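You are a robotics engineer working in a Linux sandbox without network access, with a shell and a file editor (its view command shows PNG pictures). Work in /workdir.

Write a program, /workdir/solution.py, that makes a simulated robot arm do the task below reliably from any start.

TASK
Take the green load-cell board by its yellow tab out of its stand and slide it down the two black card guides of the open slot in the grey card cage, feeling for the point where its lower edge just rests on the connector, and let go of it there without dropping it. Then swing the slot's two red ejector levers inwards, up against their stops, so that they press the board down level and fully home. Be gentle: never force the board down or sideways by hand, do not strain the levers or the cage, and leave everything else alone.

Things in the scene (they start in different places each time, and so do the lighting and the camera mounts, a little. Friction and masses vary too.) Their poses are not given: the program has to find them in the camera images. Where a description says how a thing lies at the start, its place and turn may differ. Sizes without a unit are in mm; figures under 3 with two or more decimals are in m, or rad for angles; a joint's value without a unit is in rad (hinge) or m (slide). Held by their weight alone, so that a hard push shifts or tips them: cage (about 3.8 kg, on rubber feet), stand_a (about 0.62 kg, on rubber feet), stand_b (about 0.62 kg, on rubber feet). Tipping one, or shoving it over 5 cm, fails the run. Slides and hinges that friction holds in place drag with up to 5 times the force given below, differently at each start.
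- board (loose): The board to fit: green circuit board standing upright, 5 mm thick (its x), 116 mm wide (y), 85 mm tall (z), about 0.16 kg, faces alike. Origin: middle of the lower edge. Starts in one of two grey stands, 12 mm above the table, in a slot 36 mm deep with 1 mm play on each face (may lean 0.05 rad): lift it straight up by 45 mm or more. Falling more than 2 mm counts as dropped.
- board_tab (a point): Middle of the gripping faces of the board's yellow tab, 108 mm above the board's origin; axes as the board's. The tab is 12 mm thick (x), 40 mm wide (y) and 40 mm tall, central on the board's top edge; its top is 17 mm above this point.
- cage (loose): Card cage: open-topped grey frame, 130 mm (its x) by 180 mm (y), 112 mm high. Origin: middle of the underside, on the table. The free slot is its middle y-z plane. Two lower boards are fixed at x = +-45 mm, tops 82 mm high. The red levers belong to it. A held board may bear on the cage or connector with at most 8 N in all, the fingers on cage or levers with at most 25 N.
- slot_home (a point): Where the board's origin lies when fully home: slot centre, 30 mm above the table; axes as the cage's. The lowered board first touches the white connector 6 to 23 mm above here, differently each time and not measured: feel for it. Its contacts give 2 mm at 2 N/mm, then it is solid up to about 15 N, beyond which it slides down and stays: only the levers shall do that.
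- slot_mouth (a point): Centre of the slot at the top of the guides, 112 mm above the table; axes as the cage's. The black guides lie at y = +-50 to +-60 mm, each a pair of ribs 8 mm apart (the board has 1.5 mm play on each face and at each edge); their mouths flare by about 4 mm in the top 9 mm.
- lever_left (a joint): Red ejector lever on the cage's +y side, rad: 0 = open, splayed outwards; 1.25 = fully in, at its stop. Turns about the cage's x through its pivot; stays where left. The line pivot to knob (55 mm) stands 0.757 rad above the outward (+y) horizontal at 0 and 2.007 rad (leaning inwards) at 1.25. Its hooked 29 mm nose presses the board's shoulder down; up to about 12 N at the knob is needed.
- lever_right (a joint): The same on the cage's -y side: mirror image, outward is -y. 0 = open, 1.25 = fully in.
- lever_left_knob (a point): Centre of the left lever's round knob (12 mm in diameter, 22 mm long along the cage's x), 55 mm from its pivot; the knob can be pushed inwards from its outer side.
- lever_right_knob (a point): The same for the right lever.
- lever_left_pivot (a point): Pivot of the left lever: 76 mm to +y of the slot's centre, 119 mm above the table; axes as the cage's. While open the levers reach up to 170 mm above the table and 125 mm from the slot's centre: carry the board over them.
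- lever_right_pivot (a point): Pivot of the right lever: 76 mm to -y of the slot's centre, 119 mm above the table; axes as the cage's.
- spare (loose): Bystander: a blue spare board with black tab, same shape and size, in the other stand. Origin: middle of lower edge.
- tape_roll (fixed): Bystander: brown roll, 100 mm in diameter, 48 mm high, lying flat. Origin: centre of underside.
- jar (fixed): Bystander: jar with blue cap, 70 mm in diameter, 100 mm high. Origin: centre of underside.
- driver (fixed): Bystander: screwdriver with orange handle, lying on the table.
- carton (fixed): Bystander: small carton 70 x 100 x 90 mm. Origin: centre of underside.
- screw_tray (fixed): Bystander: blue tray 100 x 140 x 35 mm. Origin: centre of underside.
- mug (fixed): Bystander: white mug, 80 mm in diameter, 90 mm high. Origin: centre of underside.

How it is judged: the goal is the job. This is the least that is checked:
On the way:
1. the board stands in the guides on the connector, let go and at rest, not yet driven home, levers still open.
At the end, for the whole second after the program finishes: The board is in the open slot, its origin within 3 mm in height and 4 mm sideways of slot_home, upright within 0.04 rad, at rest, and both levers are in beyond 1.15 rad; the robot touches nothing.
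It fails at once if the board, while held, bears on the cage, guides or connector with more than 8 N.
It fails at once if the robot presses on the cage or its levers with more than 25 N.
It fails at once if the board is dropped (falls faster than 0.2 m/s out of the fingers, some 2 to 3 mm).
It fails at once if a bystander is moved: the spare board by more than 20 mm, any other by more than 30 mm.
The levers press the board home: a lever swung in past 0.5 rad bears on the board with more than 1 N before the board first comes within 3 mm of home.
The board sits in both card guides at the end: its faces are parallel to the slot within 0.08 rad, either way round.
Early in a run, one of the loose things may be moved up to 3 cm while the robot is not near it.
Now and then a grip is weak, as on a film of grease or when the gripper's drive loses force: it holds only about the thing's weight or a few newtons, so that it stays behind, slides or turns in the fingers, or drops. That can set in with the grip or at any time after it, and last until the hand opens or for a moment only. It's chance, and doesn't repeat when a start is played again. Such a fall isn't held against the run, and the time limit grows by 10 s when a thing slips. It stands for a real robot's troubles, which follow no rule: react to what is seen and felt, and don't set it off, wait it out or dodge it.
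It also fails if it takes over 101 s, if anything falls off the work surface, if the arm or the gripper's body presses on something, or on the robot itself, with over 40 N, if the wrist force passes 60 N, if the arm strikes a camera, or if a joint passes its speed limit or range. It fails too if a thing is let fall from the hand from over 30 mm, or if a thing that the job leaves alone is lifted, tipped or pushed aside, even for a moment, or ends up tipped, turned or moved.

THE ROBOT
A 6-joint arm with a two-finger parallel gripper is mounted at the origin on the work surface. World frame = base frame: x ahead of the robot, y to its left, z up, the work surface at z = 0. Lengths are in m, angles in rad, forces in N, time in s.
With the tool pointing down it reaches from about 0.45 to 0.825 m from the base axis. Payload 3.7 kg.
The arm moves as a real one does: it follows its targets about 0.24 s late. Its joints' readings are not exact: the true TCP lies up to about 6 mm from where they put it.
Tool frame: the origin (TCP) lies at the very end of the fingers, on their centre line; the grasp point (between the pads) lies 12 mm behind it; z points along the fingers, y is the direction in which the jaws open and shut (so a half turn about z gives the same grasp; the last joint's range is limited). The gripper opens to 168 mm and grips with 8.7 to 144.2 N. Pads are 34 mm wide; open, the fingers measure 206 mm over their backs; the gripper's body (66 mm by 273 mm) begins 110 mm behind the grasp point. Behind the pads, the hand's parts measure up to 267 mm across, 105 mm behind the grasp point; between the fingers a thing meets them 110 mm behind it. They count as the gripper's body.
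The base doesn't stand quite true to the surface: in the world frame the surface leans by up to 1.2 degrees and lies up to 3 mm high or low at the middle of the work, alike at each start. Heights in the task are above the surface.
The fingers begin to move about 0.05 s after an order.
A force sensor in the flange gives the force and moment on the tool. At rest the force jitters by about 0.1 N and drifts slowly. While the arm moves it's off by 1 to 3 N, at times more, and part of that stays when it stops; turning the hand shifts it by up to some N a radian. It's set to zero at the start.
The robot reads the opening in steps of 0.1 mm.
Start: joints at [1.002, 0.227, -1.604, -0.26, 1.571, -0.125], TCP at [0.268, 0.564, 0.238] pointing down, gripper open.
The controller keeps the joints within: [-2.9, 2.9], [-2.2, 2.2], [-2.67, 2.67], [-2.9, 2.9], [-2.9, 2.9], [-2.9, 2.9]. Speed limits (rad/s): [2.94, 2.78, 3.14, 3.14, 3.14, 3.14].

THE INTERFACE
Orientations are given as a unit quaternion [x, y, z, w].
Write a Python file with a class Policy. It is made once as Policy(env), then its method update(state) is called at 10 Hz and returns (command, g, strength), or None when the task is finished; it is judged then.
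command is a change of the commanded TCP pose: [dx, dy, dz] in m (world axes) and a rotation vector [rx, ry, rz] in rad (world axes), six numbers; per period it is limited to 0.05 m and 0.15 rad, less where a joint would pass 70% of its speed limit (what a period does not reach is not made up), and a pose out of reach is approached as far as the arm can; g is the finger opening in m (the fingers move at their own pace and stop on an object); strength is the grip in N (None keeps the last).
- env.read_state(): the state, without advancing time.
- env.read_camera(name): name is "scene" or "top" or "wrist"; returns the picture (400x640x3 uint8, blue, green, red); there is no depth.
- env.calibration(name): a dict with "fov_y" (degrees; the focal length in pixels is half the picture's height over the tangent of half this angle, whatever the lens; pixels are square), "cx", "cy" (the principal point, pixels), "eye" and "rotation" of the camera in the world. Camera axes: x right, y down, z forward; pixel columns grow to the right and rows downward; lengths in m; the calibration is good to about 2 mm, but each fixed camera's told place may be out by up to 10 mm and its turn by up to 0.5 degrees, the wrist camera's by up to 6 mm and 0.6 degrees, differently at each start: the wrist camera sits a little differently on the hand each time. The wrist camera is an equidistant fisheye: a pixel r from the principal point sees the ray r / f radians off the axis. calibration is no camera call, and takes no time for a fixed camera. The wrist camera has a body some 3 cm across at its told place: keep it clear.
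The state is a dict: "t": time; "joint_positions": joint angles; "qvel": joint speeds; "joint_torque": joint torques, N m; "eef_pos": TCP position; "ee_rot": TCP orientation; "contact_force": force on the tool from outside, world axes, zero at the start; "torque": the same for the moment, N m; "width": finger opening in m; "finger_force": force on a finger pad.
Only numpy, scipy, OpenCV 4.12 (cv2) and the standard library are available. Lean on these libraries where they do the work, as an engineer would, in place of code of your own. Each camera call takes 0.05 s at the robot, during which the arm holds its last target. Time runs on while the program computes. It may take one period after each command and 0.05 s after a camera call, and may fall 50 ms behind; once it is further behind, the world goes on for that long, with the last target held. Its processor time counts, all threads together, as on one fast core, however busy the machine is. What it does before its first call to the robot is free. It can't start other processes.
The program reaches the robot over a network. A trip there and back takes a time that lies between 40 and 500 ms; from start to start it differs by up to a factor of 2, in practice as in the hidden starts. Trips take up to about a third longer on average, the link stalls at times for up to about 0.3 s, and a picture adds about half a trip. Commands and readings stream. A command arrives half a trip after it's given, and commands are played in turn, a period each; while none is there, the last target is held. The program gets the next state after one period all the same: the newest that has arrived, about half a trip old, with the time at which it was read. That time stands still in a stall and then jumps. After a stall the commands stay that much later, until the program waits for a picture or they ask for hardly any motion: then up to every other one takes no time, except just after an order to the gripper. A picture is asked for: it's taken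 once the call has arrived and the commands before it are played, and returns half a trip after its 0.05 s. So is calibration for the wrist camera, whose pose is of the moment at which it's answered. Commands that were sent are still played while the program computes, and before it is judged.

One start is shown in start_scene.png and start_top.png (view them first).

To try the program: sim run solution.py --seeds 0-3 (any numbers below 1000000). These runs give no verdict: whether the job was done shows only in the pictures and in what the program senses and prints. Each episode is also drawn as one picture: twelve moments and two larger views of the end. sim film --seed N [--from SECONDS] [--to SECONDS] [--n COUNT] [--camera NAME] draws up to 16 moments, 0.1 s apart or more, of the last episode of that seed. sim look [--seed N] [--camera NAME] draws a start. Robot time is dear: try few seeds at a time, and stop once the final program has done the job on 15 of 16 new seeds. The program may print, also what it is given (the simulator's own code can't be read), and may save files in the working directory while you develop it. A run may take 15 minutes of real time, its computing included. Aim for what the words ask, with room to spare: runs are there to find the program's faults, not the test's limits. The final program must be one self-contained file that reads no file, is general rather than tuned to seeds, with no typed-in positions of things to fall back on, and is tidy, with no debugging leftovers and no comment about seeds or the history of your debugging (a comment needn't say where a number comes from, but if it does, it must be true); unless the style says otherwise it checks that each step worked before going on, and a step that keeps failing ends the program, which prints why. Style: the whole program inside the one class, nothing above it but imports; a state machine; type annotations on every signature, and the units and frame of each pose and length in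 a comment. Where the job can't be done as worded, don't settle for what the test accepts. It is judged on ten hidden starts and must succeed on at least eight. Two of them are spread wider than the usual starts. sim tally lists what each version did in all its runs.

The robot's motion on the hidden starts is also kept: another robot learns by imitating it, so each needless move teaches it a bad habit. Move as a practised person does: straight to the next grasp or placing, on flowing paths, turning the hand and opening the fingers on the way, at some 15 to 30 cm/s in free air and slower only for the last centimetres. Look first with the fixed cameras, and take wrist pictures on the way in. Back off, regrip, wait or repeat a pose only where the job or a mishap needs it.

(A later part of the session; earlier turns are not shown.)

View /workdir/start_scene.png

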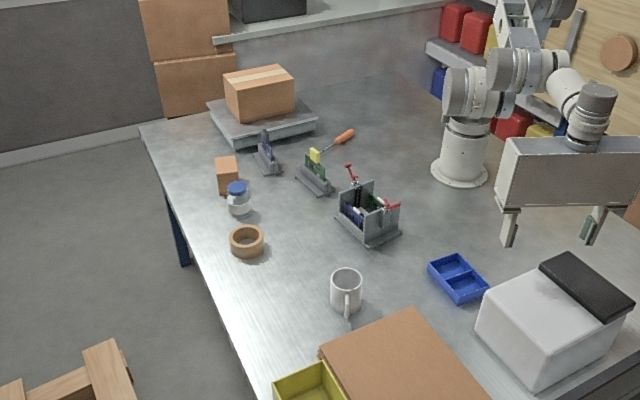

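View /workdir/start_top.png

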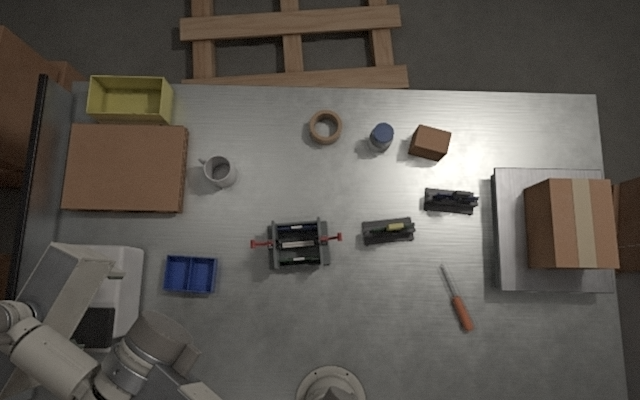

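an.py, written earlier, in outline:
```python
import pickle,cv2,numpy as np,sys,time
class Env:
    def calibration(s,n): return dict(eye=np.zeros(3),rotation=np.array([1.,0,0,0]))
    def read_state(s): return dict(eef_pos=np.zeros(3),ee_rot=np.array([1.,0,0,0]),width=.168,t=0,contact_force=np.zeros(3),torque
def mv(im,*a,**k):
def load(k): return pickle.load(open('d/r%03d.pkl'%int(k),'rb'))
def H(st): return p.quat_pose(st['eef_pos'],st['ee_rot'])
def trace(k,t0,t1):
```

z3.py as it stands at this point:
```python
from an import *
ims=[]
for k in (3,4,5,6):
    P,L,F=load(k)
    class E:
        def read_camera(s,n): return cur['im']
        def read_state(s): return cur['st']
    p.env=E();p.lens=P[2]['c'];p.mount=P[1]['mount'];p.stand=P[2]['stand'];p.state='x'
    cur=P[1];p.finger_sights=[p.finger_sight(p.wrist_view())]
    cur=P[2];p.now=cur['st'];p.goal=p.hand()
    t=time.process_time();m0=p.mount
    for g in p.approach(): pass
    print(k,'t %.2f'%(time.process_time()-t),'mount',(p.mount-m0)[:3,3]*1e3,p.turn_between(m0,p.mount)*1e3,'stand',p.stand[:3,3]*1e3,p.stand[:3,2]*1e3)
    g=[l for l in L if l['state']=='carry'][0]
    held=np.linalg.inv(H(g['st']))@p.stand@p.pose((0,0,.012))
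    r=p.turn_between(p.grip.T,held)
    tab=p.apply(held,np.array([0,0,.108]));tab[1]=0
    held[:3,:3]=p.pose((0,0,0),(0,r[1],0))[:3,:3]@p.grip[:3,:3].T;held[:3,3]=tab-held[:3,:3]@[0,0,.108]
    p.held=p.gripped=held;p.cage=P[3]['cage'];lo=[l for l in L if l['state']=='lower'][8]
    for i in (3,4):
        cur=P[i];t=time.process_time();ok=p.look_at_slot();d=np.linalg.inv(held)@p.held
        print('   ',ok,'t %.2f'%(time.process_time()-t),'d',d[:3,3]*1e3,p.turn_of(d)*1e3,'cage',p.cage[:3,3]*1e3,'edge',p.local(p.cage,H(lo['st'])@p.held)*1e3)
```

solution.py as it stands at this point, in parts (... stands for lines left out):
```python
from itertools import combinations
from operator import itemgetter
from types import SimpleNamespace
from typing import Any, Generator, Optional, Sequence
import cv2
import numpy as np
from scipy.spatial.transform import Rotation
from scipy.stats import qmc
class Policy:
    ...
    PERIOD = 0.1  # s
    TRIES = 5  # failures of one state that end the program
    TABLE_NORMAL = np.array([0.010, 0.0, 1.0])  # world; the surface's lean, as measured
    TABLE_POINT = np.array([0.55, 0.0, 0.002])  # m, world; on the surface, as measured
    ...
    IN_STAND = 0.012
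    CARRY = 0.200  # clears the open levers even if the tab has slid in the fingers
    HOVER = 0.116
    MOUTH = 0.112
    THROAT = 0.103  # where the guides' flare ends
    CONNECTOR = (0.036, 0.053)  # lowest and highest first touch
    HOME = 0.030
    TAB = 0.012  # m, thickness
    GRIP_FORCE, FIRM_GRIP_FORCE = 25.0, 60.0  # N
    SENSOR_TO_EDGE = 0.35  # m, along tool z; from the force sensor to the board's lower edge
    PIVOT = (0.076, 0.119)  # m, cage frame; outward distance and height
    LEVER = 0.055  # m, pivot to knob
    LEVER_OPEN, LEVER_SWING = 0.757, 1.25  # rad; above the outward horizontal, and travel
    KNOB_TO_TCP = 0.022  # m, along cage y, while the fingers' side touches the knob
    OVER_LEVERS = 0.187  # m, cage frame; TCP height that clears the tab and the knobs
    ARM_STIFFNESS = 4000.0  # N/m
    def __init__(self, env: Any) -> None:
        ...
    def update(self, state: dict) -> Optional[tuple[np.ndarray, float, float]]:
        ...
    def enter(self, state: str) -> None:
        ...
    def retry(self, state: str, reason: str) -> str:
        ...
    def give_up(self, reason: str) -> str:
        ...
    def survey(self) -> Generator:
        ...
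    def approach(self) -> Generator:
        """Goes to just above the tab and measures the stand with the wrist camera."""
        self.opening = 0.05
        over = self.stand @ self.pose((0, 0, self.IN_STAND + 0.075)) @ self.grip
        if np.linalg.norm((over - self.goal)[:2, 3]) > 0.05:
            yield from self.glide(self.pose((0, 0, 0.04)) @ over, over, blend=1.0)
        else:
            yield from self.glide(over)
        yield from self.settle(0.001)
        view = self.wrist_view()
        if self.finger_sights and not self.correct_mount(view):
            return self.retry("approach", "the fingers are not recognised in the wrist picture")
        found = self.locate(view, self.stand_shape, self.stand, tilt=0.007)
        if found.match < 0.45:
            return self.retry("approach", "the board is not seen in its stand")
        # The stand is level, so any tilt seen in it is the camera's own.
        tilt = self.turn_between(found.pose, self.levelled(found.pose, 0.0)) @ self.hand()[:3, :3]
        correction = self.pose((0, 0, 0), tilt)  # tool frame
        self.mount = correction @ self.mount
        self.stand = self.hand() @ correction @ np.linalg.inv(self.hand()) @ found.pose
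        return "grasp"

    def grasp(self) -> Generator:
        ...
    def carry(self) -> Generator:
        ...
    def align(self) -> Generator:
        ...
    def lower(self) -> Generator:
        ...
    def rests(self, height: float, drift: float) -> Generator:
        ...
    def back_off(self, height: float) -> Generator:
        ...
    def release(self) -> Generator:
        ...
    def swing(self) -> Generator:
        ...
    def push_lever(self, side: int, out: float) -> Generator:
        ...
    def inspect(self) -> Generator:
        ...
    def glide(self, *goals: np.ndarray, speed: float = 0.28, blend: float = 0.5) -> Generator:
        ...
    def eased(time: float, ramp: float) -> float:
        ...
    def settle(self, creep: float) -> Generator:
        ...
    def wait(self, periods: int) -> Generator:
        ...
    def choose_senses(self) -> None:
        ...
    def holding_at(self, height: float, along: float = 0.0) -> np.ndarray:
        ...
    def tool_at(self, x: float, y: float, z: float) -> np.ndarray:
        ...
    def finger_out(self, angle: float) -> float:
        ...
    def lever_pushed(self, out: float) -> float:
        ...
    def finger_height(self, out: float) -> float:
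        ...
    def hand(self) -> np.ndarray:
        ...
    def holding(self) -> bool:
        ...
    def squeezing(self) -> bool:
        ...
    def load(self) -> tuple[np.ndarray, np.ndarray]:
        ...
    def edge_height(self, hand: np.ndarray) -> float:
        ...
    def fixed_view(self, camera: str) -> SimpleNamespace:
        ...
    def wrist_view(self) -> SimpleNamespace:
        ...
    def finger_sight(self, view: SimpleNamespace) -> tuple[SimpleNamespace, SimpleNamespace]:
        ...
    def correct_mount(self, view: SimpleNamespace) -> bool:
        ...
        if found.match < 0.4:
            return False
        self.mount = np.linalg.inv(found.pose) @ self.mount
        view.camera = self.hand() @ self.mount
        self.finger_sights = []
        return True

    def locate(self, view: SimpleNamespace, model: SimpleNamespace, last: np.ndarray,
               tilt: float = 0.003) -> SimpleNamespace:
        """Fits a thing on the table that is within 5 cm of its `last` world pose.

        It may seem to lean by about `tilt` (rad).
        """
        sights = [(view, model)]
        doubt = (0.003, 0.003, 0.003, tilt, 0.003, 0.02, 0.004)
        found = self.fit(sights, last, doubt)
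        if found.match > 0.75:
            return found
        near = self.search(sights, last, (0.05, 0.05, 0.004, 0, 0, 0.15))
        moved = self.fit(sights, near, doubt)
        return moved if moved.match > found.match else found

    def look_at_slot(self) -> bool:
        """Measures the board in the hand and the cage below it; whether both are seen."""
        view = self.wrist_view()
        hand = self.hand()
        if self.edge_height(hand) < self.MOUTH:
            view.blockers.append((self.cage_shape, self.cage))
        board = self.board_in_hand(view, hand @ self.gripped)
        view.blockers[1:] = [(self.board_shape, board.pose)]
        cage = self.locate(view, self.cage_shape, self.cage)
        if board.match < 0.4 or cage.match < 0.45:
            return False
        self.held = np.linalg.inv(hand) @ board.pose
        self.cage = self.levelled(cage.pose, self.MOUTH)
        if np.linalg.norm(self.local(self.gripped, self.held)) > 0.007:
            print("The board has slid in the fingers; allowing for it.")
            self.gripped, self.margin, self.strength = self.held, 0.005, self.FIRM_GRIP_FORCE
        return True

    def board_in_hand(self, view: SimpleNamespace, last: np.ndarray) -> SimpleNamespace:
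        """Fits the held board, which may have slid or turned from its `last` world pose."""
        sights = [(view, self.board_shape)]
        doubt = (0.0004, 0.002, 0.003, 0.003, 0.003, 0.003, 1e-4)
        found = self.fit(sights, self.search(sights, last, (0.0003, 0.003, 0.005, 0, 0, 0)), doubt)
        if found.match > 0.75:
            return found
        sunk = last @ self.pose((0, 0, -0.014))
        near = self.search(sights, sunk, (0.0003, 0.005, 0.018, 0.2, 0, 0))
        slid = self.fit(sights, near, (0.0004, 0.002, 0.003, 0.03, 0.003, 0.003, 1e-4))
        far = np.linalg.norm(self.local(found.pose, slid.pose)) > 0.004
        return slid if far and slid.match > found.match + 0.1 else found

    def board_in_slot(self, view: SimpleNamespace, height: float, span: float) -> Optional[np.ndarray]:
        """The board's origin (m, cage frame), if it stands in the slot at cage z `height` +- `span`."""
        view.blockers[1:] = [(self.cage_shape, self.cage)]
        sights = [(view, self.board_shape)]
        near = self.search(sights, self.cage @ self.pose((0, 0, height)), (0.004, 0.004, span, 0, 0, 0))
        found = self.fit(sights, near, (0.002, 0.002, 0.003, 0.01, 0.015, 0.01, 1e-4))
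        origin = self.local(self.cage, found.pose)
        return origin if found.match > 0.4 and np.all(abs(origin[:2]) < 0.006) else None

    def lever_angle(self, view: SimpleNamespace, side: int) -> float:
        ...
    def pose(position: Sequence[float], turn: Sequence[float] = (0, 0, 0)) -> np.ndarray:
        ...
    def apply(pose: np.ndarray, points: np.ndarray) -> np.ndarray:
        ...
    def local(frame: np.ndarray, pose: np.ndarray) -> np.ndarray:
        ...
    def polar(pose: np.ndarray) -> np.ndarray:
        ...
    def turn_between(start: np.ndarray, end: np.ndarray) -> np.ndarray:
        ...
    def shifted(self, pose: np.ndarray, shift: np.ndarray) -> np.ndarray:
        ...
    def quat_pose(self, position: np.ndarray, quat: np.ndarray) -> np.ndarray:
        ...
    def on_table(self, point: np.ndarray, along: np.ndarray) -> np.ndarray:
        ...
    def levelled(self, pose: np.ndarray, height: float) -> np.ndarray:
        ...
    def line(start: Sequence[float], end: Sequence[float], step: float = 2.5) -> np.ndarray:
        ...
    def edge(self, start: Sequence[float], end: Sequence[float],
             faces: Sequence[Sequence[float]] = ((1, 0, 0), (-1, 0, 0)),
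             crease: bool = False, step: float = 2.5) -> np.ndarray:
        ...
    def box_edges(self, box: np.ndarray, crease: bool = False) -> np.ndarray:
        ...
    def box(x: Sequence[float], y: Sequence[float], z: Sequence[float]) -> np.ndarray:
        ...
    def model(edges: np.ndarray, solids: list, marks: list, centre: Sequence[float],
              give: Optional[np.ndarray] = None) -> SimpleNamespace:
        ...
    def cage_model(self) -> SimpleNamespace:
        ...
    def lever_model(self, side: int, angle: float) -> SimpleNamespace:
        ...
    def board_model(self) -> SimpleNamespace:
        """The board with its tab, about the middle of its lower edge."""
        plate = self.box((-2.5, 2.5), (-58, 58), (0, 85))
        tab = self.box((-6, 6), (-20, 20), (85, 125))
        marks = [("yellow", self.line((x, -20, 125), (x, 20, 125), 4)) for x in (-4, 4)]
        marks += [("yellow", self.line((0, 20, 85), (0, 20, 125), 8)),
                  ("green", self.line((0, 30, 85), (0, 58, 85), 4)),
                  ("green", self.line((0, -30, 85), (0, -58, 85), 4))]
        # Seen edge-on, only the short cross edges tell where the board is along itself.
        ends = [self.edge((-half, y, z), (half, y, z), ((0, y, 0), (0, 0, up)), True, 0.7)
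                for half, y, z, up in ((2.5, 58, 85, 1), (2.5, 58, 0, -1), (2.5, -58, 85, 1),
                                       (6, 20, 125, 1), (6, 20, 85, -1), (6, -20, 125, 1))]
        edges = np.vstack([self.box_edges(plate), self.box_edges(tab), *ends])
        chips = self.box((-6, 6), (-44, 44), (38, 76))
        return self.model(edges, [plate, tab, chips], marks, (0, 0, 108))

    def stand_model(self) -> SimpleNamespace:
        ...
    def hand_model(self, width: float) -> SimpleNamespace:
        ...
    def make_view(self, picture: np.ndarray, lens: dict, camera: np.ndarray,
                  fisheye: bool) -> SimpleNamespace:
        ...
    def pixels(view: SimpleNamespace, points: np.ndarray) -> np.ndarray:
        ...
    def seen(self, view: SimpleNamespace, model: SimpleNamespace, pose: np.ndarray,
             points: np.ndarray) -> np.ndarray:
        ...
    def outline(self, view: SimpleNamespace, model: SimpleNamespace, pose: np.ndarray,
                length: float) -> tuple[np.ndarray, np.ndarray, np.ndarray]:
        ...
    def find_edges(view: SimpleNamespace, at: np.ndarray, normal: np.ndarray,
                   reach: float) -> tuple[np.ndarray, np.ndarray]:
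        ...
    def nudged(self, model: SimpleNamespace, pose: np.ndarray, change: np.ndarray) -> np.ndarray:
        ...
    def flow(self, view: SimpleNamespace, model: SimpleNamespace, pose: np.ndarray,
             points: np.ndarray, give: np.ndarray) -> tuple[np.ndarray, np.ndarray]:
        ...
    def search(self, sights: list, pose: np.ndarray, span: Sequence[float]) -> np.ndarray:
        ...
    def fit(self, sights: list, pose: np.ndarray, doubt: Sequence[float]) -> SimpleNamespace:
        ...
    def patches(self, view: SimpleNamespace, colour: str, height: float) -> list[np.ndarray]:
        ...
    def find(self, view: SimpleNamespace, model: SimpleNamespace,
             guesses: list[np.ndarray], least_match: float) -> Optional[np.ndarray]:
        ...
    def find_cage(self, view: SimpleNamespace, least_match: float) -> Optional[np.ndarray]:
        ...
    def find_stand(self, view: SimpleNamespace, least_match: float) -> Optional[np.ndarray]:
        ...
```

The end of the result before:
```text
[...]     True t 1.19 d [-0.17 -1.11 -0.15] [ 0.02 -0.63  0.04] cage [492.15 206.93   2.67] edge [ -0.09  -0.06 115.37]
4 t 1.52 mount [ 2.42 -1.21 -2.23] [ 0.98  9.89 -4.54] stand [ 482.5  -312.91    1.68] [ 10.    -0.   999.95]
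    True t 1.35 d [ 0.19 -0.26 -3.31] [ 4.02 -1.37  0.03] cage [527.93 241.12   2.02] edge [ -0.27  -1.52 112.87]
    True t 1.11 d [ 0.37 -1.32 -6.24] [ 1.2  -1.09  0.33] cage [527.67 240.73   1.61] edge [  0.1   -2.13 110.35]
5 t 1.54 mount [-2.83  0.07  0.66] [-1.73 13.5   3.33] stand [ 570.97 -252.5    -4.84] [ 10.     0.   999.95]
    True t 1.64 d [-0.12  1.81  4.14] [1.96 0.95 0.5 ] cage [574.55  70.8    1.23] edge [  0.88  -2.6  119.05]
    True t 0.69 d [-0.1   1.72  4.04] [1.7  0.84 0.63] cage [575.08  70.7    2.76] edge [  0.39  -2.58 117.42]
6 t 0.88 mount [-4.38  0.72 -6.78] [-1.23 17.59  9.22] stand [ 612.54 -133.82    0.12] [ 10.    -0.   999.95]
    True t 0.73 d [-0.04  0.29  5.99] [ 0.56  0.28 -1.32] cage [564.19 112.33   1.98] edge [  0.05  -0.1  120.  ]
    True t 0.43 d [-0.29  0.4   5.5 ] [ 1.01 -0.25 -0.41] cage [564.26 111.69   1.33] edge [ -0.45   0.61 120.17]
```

```bash
cd /workdir && export OMP_NUM_THREADS=1 OPENBLAS_NUM_THREADS=1; python3 z3.py | grep -o "t [0-9]\.[0-9]*" | tr '\n' ' '; python3 - <<'E'
from an import *
for k in (3,4,5,6):
    P,L,F=load(k);t=np.array([l['st']['t'] for l in L]);d=np.diff(t)
    print(k,[(round(t[i],1),round(d[i],2),L[i+1]['state']) for i in np.flatnonzero(d>.35)])
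E
nproc
```

```text
t 0.37 t 0.38 t 0.28 t 0.45 t 0.36 t 0.29 t 0.43 t 0.45 t 0.17 t 0.48 t 0.48 t 0.16 3 [(np.float64(24.1), np.float64(0.61), 'swing'), (np.float64(28.4), np.float64(0.35), 'swing'), (np.float64(46.3), np.float64(0.39), 'done')]
4 [(np.float64(42.7), np.float64(0.37), 'done')]
5 [(np.float64(10.3), np.float64(0.38), 'carry'), (np.float64(18.9), np.float64(0.36), 'align')]
6 [(np.float64(4.6), np.float64(0.38), 'grasp'), (np.float64(44.5), np.float64(0.36), 'done')]
1
```

```bash
cd /workdir && export OMP_NUM_THREADS=1 OPENBLAS_NUM_THREADS=1; python3 - <<'E'
s=open('solution.py').read()
def rep(a,b,n=1):
    global s
    assert s.count(a)==n,(a,s.count(a));s=s.replace(a,b)
def between(a,b,new):
    global s
    i=s.index(a);j=s.index(b,i);s=s[:i]+new+s[j:]
between('        found = self.locate(view, self.stand_shape','        return "grasp"','''        found = self.locate(view, self.stand_shape, self.stand, rise=0.001, tilt=0.007)
        if found.match < 0.45:
            return self.retry("approach", "the board is not seen in its stand")
        self.stand = self.levelled(found.pose, 0.11)
''')
between('    def locate(self','    def board_in_slot','''    def locate(self, view: SimpleNamespace, model: SimpleNamespace, last: np.ndarray,
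               rise: float = 0.003, tilt: float = 0.003) -> SimpleNamespace:
        """Fits a thing on the table that is within 5 cm of its `last` world pose.

        It may seem to be off in height by about `rise` (m) and to lean by `tilt` (rad).
        """
        sights = [(view, model)]
        doubt = (0.003, 0.003, rise, tilt, 0.003, 0.02, 0.004)
        found = self.fit(sights, last, doubt)
        if found.match > 0.75:
            return found
        moved = self.fit(sights, self.search(sights, last, (0.05, 0.05, rise, 0, 0, 0.15)), doubt)
        return moved if moved.match > found.match else found

    def look_at_slot(self) -> bool:
        """Measures the cage and the board in the hand above it; whether both are seen."""
        view = self.wrist_view()
        hand = self.hand()
        view.blockers.append((self.board_shape, hand @ self.held))
        cage = self.locate(view, self.cage_shape, self.cage)
        if cage.match < 0.45:
            return False
        self.cage = self.levelled(cage.pose, self.MOUTH)
        # The cage shows the table's height better than the stand did.
        misjudged = self.local(self.cage, self.stand)[2]  # m, cage z
        expected = hand @ self.gripped @ self.pose((0, 0, -misjudged))
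        view.blockers[1:] = [(self.cage_shape, self.cage)] * int(self.edge_height(hand) < self.MOUTH)
        board = self.board_in_hand(view, expected)
        if board.match < 0.4:
            return False
        self.held = np.linalg.inv(hand) @ board.pose
        if np.linalg.norm(self.local(expected, board.pose)) > 0.006:
            print("The board has slid in the fingers; allowing for it.")
            self.gripped = self.held @ self.pose((0, 0, misjudged))
            self.margin, self.strength = 0.005, self.FIRM_GRIP_FORCE
        return True

    def board_in_hand(self, view: SimpleNamespace, last: np.ndarray) -> SimpleNamespace:
        """Fits the held board, which may have slid or turned from its `last` world pose."""
        sights = [(view, self.board_shape)]
        near = self.search(sights, last, (0.0003, 0.004, 0, 0, 0, 0))
        found = self.fit(sights, near, (0.0004, 0.002, 0.0008, 0.003, 0.003, 0.003, 1e-4))
        if found.match > 0.75:
            return found
        sunk = last @ self.pose((0, 0, -0.014))
        near = self.search(sights, sunk, (0.0003, 0.005, 0.018, 0.2, 0, 0))
        slid = self.fit(sights, near, (0.0004, 0.002, 0.003, 0.03, 0.003, 0.003, 1e-4))
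        far = np.linalg.norm(self.local(found.pose, slid.pose)) > 0.006
        return slid if far and slid.match > found.match + 0.1 else found

''')
open('solution.py','w').write(s)
E
sed -i 's/^ims=\[\]/ims=[];_f=p.fit;M=[]\ndef ff(*a):\n    r=_f(*a);M.append(round(float(r.match),2));return r\np.fit=ff/; s/p.held)\*1e3)$/p.held)*1e3,M);M.clear()/' z3.py; python3 z3.py
```

```text
3 t 0.40 mount [ 3.57 -1.97  1.23] [-3.94  0.98  1.64] stand [ 489.52 -101.32    0.57] [ 10.     0.   999.95]
    True t 0.38 d [-0.31  0.5   1.47] [-1.26 -0.42 -0.01] cage [491.27 204.82   2.6 ] edge [ -0.     2.9  117.91] [0.71, 0.28, 0.69, 0.22, 0.88, 0.68, 0.73]
    True t 0.29 d [-0.48  0.84  2.33] [-0.32 -0.59 -0.14] cage [491.73 205.48   3.51] edge [ -0.42   2.45 117.85] [0.81, 0.61, 0.67]
4 t 0.44 mount [ 4.26 -1.25 -1.48] [ 0.82  1.58 -4.55] stand [ 482.4  -313.26    2.31] [ 10.     0.   999.95]
    True t 0.40 d [-0.15  0.78 -0.14] [-0.55 -2.6  -0.63] cage [527.59 239.71   2.49] edge [ -0.67   0.58 116.2 ] [0.8, 0.5, 0.67, 0.37, 0.87, 0.75, 0.83]
    True t 0.25 d [-0.38  1.08  0.07] [ 1.13 -1.49  0.11] cage [527.45 239.99   2.12] edge [ -0.7    0.64 116.78] [0.9, 0.75, 0.82]
5 t 0.42 mount [-0.56 -0.15  1.56] [-2.73  3.15  3.3 ] stand [ 570.63 -251.41    1.17] [ 10.     0.   999.95]
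    True t 0.45 d [-0.27  0.83 -0.72] [-3.19  1.08  0.4 ] cage [574.83  68.96   1.62] edge [  0.52  -0.94 119.8 ] [0.85, 0.58, 0.57, 0.25, 0.89, 0.67, 0.75]
The board has slid in the fingers; allowing for it.
    True t 0.26 d [ 0.1   2.45 -3.99] [23.15  1.43  0.73] cage [575.27  69.76   3.33] edge [  0.46  -0.16 114.79] [0.91, 0.7, 0.87]
6 t 0.40 mount [-0.87  0.33 -5.45] [-3.01  2.11  9.17] stand [ 612.42 -134.77    0.59] [ 10.     0.   999.95]
    True t 0.38 d [0.3  0.79 0.82] [-0.13  0.41 -2.02] cage [563.82 109.59   2.46] edge [  0.04   2.2  114.83] [0.84, 0.34, 0.83, 0.16, 0.91, 0.57, 0.71]
    True t 0.15 d [ 0.07  0.27 -0.11] [-0.32  0.41 -0.33] cage [564.1  110.14   2.02] edge [ -0.31   1.1  114.32] [0.86, 0.79]
```

```bash
cd /workdir && export OMP_NUM_THREADS=1 OPENBLAS_NUM_THREADS=1; cat > z4.py <<'E'
exec(open('z3.py').read().split("    for i in (3,4)")[0].replace("print(k","(k")+'''    for i in (3,4):
        cur=P[i];p.gripped=p.held=held;p.look_at_slot();v=p.wrist_view();h=p.hand()
        B=h@held@p.pose((0,0,-p.local(p.cage,p.stand)[2]));B=B@p.pose((p.local(B,h@p.held)[0],0,0))
        T=np.linalg.inv(v.camera)@B;row=[]
        for xs,y,z in(((-1.5,1.5),58,0),((-1.5,1.5),58,85),((-4,4),20,85),((-4,4),20,125),((0,3),-20,125)):
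            ys=np.arange(6,-6,-.125);g=np.stack(np.broadcast_arrays(np.linspace(*xs,48)[None],y+ys[:,None],z),-1)/1e3
            im=cv2.remap(v.picture,np.float32(p.pixels(v,p.apply(T,g))),None,cv2.INTER_CUBIC).mean(1)
            d=np.linalg.norm(np.gradient(cv2.GaussianBlur((im/160)**2.2*73,(1,0),0,sigmaY=2),axis=0),axis=1)
            gg=np.stack(np.broadcast_arrays(np.linspace(-6,6,96)[None],y+ys[:,None],z),-1)/1e3
            pic=cv2.remap(v.picture,np.float32(p.pixels(v,p.apply(T,gg))),None,cv2.INTER_CUBIC)
            pic=cv2.resize(np.uint8(np.clip(pic*(170/np.median(v.picture)),0,255)),None,fx=2,fy=2);pic[96,::6]=255;pic[:,0]=0;pic[0]=0
            row.append(pic);print('%5.1f(%3.1f)'%(ys[24:-24][d[24:-24].argmax()],d[24:-24].max()),end=' ')
        print(k,i);ims.append(np.vstack(row))
sheet(ims,8)
''')
E
python3 z4.py
```

View /workdir/d/v0.png

```text
 -0.1(1.2)   0.9(4.9)   0.6(5.3)   1.9(1.4)   1.9(11.3) 3 3
  3.0(0.9)   1.0(1.6)   1.0(5.0)   2.5(1.3)   2.4(10.8) 3 4
 -0.2(2.5)   2.9(2.8)   1.4(6.9)   1.1(3.3)   2.8(1.5) 4 3
  3.0(1.7)   2.8(2.3)   1.2(6.8)   1.0(3.0)   3.0(2.5) 4 4
  0.6(3.5)   1.4(4.2)   1.4(7.4)   1.1(1.7)   2.6(7.4) 5 3
The board has slid in the fingers; allowing for it.
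  0.9(1.8)   1.5(2.2)   1.9(7.1)   1.6(1.8)   3.0(6.1) 5 4
  2.8(0.7)   0.8(1.4)   0.4(0.7)   0.5(0.9)  -2.6(3.1) 6 3
  2.8(0.8)   0.8(0.9)   0.5(1.1)   0.4(1.1)   1.1(9.2) 6 4
```

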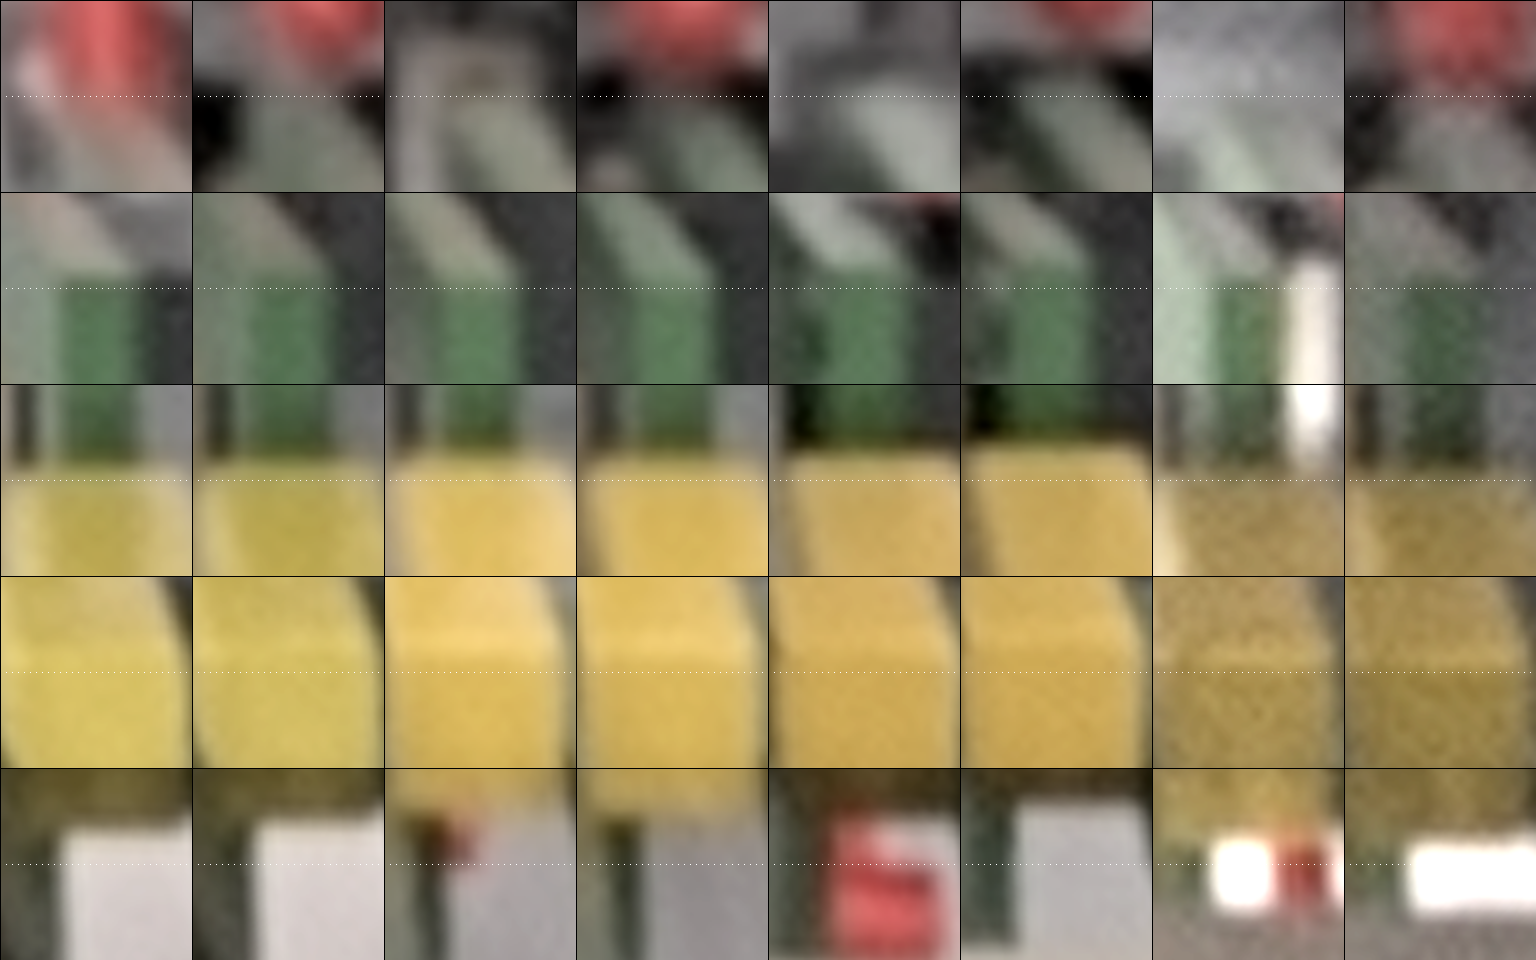

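```bash
cd /workdir && export OMP_NUM_THREADS=1 OPENBLAS_NUM_THREADS=1; python3 - <<'E'
s=open('solution.py').read()
def rep(a,b,n=1):
    global s
    assert s.count(a)==n,(a,s.count(a));s=s.replace(a,b)
rep('''rise=0.001, tilt=0.007)''','''rise=0.001, tilt=0.004)''')
rep('''        self.stand = self.levelled(found.pose, 0.11)
''','''        # The stand is level, so any lean seen in it is the camera's own.
        lean = self.turn_between(found.pose, self.levelled(found.pose, 0.0))  # rad, world
        self.mount = self.pose((0, 0, 0), lean @ self.hand()[:3, :3]) @ self.mount
        self.stand = self.hand() @ self.mount @ np.linalg.inv(view.camera) @ found.pose
''')
rep('''        # Seen edge-on, only the short cross edges tell where the board is along itself.
''','''        # Seen edge-on, only the short cross edges tell where the board is along itself.
        # Their corners are rounded off.
''')
rep('''        ends = [self.edge((-half, y, z), (half, y, z), ((0, y, 0), (0, 0, up)), True, 0.7)
                for half, y, z, up in ((2.5, 58, 85, 1), (2.5, 58, 0, -1), (2.5, -58, 85, 1),
                                       (6, 20, 125, 1), (6, 20, 85, -1), (6, -20, 125, 1))]
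        edges = np.vstack([self.box_edges(plate), self.box_edges(tab), *ends])
''','''        ends = [self.edge((-half, y, z), (half, y, z), ((0, y, 0), (0, 0, up)), True, 0.7)
                for half, y, z, up in ((2.5, 58, 85, 1), (2.5, 57.5, 0, -1), (2.5, -57.7, 85, 1),
                                       (6, 20, 85, -1), (6, -19, 125, 1))]
        sides = np.vstack([self.box_edges(plate), self.box_edges(tab)])
        edges = np.vstack([sides[sides[:, 3] == 0], *ends])
''')
open('solution.py','w').write(s)
E
python3 z3.py; sed -n 1,40p tt.py
```

```text
3 t 0.47 mount [ 2.51 -2.01  0.8 ] [-4.12  5.84  1.65] stand [ 489.38 -101.07    1.92] [ 10.    -0.   999.95]
    True t 0.42 d [-0.29  0.45  0.52] [ 0.47 -0.86 -0.52] cage [491.56 205.57   2.1 ] edge [ -0.04   2.32 118.8 ] [0.71, 0.3, 0.71, 0.23, 0.88, 0.89]
    True t 0.23 d [-0.42  0.55  0.9 ] [ 0.04 -1.11 -0.77] cage [491.88 205.91   3.26] edge [ -0.37   2.   118.03] [0.81, 0.74, 0.76]
4 t 0.37 mount [ 4.15 -1.19 -1.53] [ 1.07  2.12 -4.55] stand [ 482.35 -313.41    3.22] [ 10.     0.   999.95]
    True t 0.35 d [-0.16  0.99 -1.28] [-0.28 -2.54 -0.19] cage [527.56 239.82   2.48] edge [ -0.61   0.52 115.98] [0.8, 0.55, 0.68, 0.37, 0.87, 0.82]
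    True t 0.19 d [-0.34  0.97 -1.47] [-0.58 -1.48  0.08] cage [527.43 240.04   2.1 ] edge [ -0.62   0.32 116.17] [0.9, 0.82]
5 t 0.40 mount [-1.03  0.05  1.35] [-1.81  5.31  3.31] stand [ 570.68 -251.11    1.64] [ 10.    -0.   999.95]
    True t 0.33 d [-0.37  1.07 -0.09] [-0.47  1.07  0.46] cage [574.62  69.34   1.56] edge [  0.61  -0.79 120.95] [0.85, 0.65, 0.64, 0.25, 0.89, 0.87]
    True t 0.20 d [-0.45  1.24  0.63] [-1.34  0.72  0.31] cage [575.13  69.95   3.19] edge [  0.01  -1.19 120.03] [0.9, 0.87]
6 t 0.44 mount [-2.69  0.71 -6.16] [-1.3  10.14  9.19] stand [ 612.25 -135.      0.54] [ 10.     0.   999.95]
    True t 0.32 d [0.35 0.75 1.48] [ 0.46 -0.01 -1.46] cage [563.85 111.06   2.21] edge [  0.45   0.47 115.66] [0.84, 0.36, 0.8, 0.15, 0.91, 0.76]
    True t 0.19 d [0.17 0.61 0.73] [ 0.3  -0.48 -0.5 ] cage [564.08 110.96   1.69] edge [  0.02   0.37 115.43] [0.87, 0.84]
from an import *
G=[pickle.load(open(f'd/g{i}.pkl','rb')) for i in (0,1)]
ims=[];fit=p.fit
def f(*a):
    r=fit(*a);print('%.2f'%r.match,end=' ');return r
p.fit=f
for s in range(2,42):
  print(s,end=' ')
  for n in('top','scene'):
    c=G[0][n+'_c'];im=cv2.imread(f'd/lk/{n[0]}{s}.png')
    v=p.make_view(im,c,p.quat_pose((c['eye']+G[1][n+'_c']['eye'])/2,c['rotation']),False)
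    a,b=p.find_cage(v),p.find_stand(v)
    print([(T[:2,3],round(np.arctan(T[1,0]/T[0,0]),2)) if T is not None else None for T in (a,b)],end=' | ')
  print()
```

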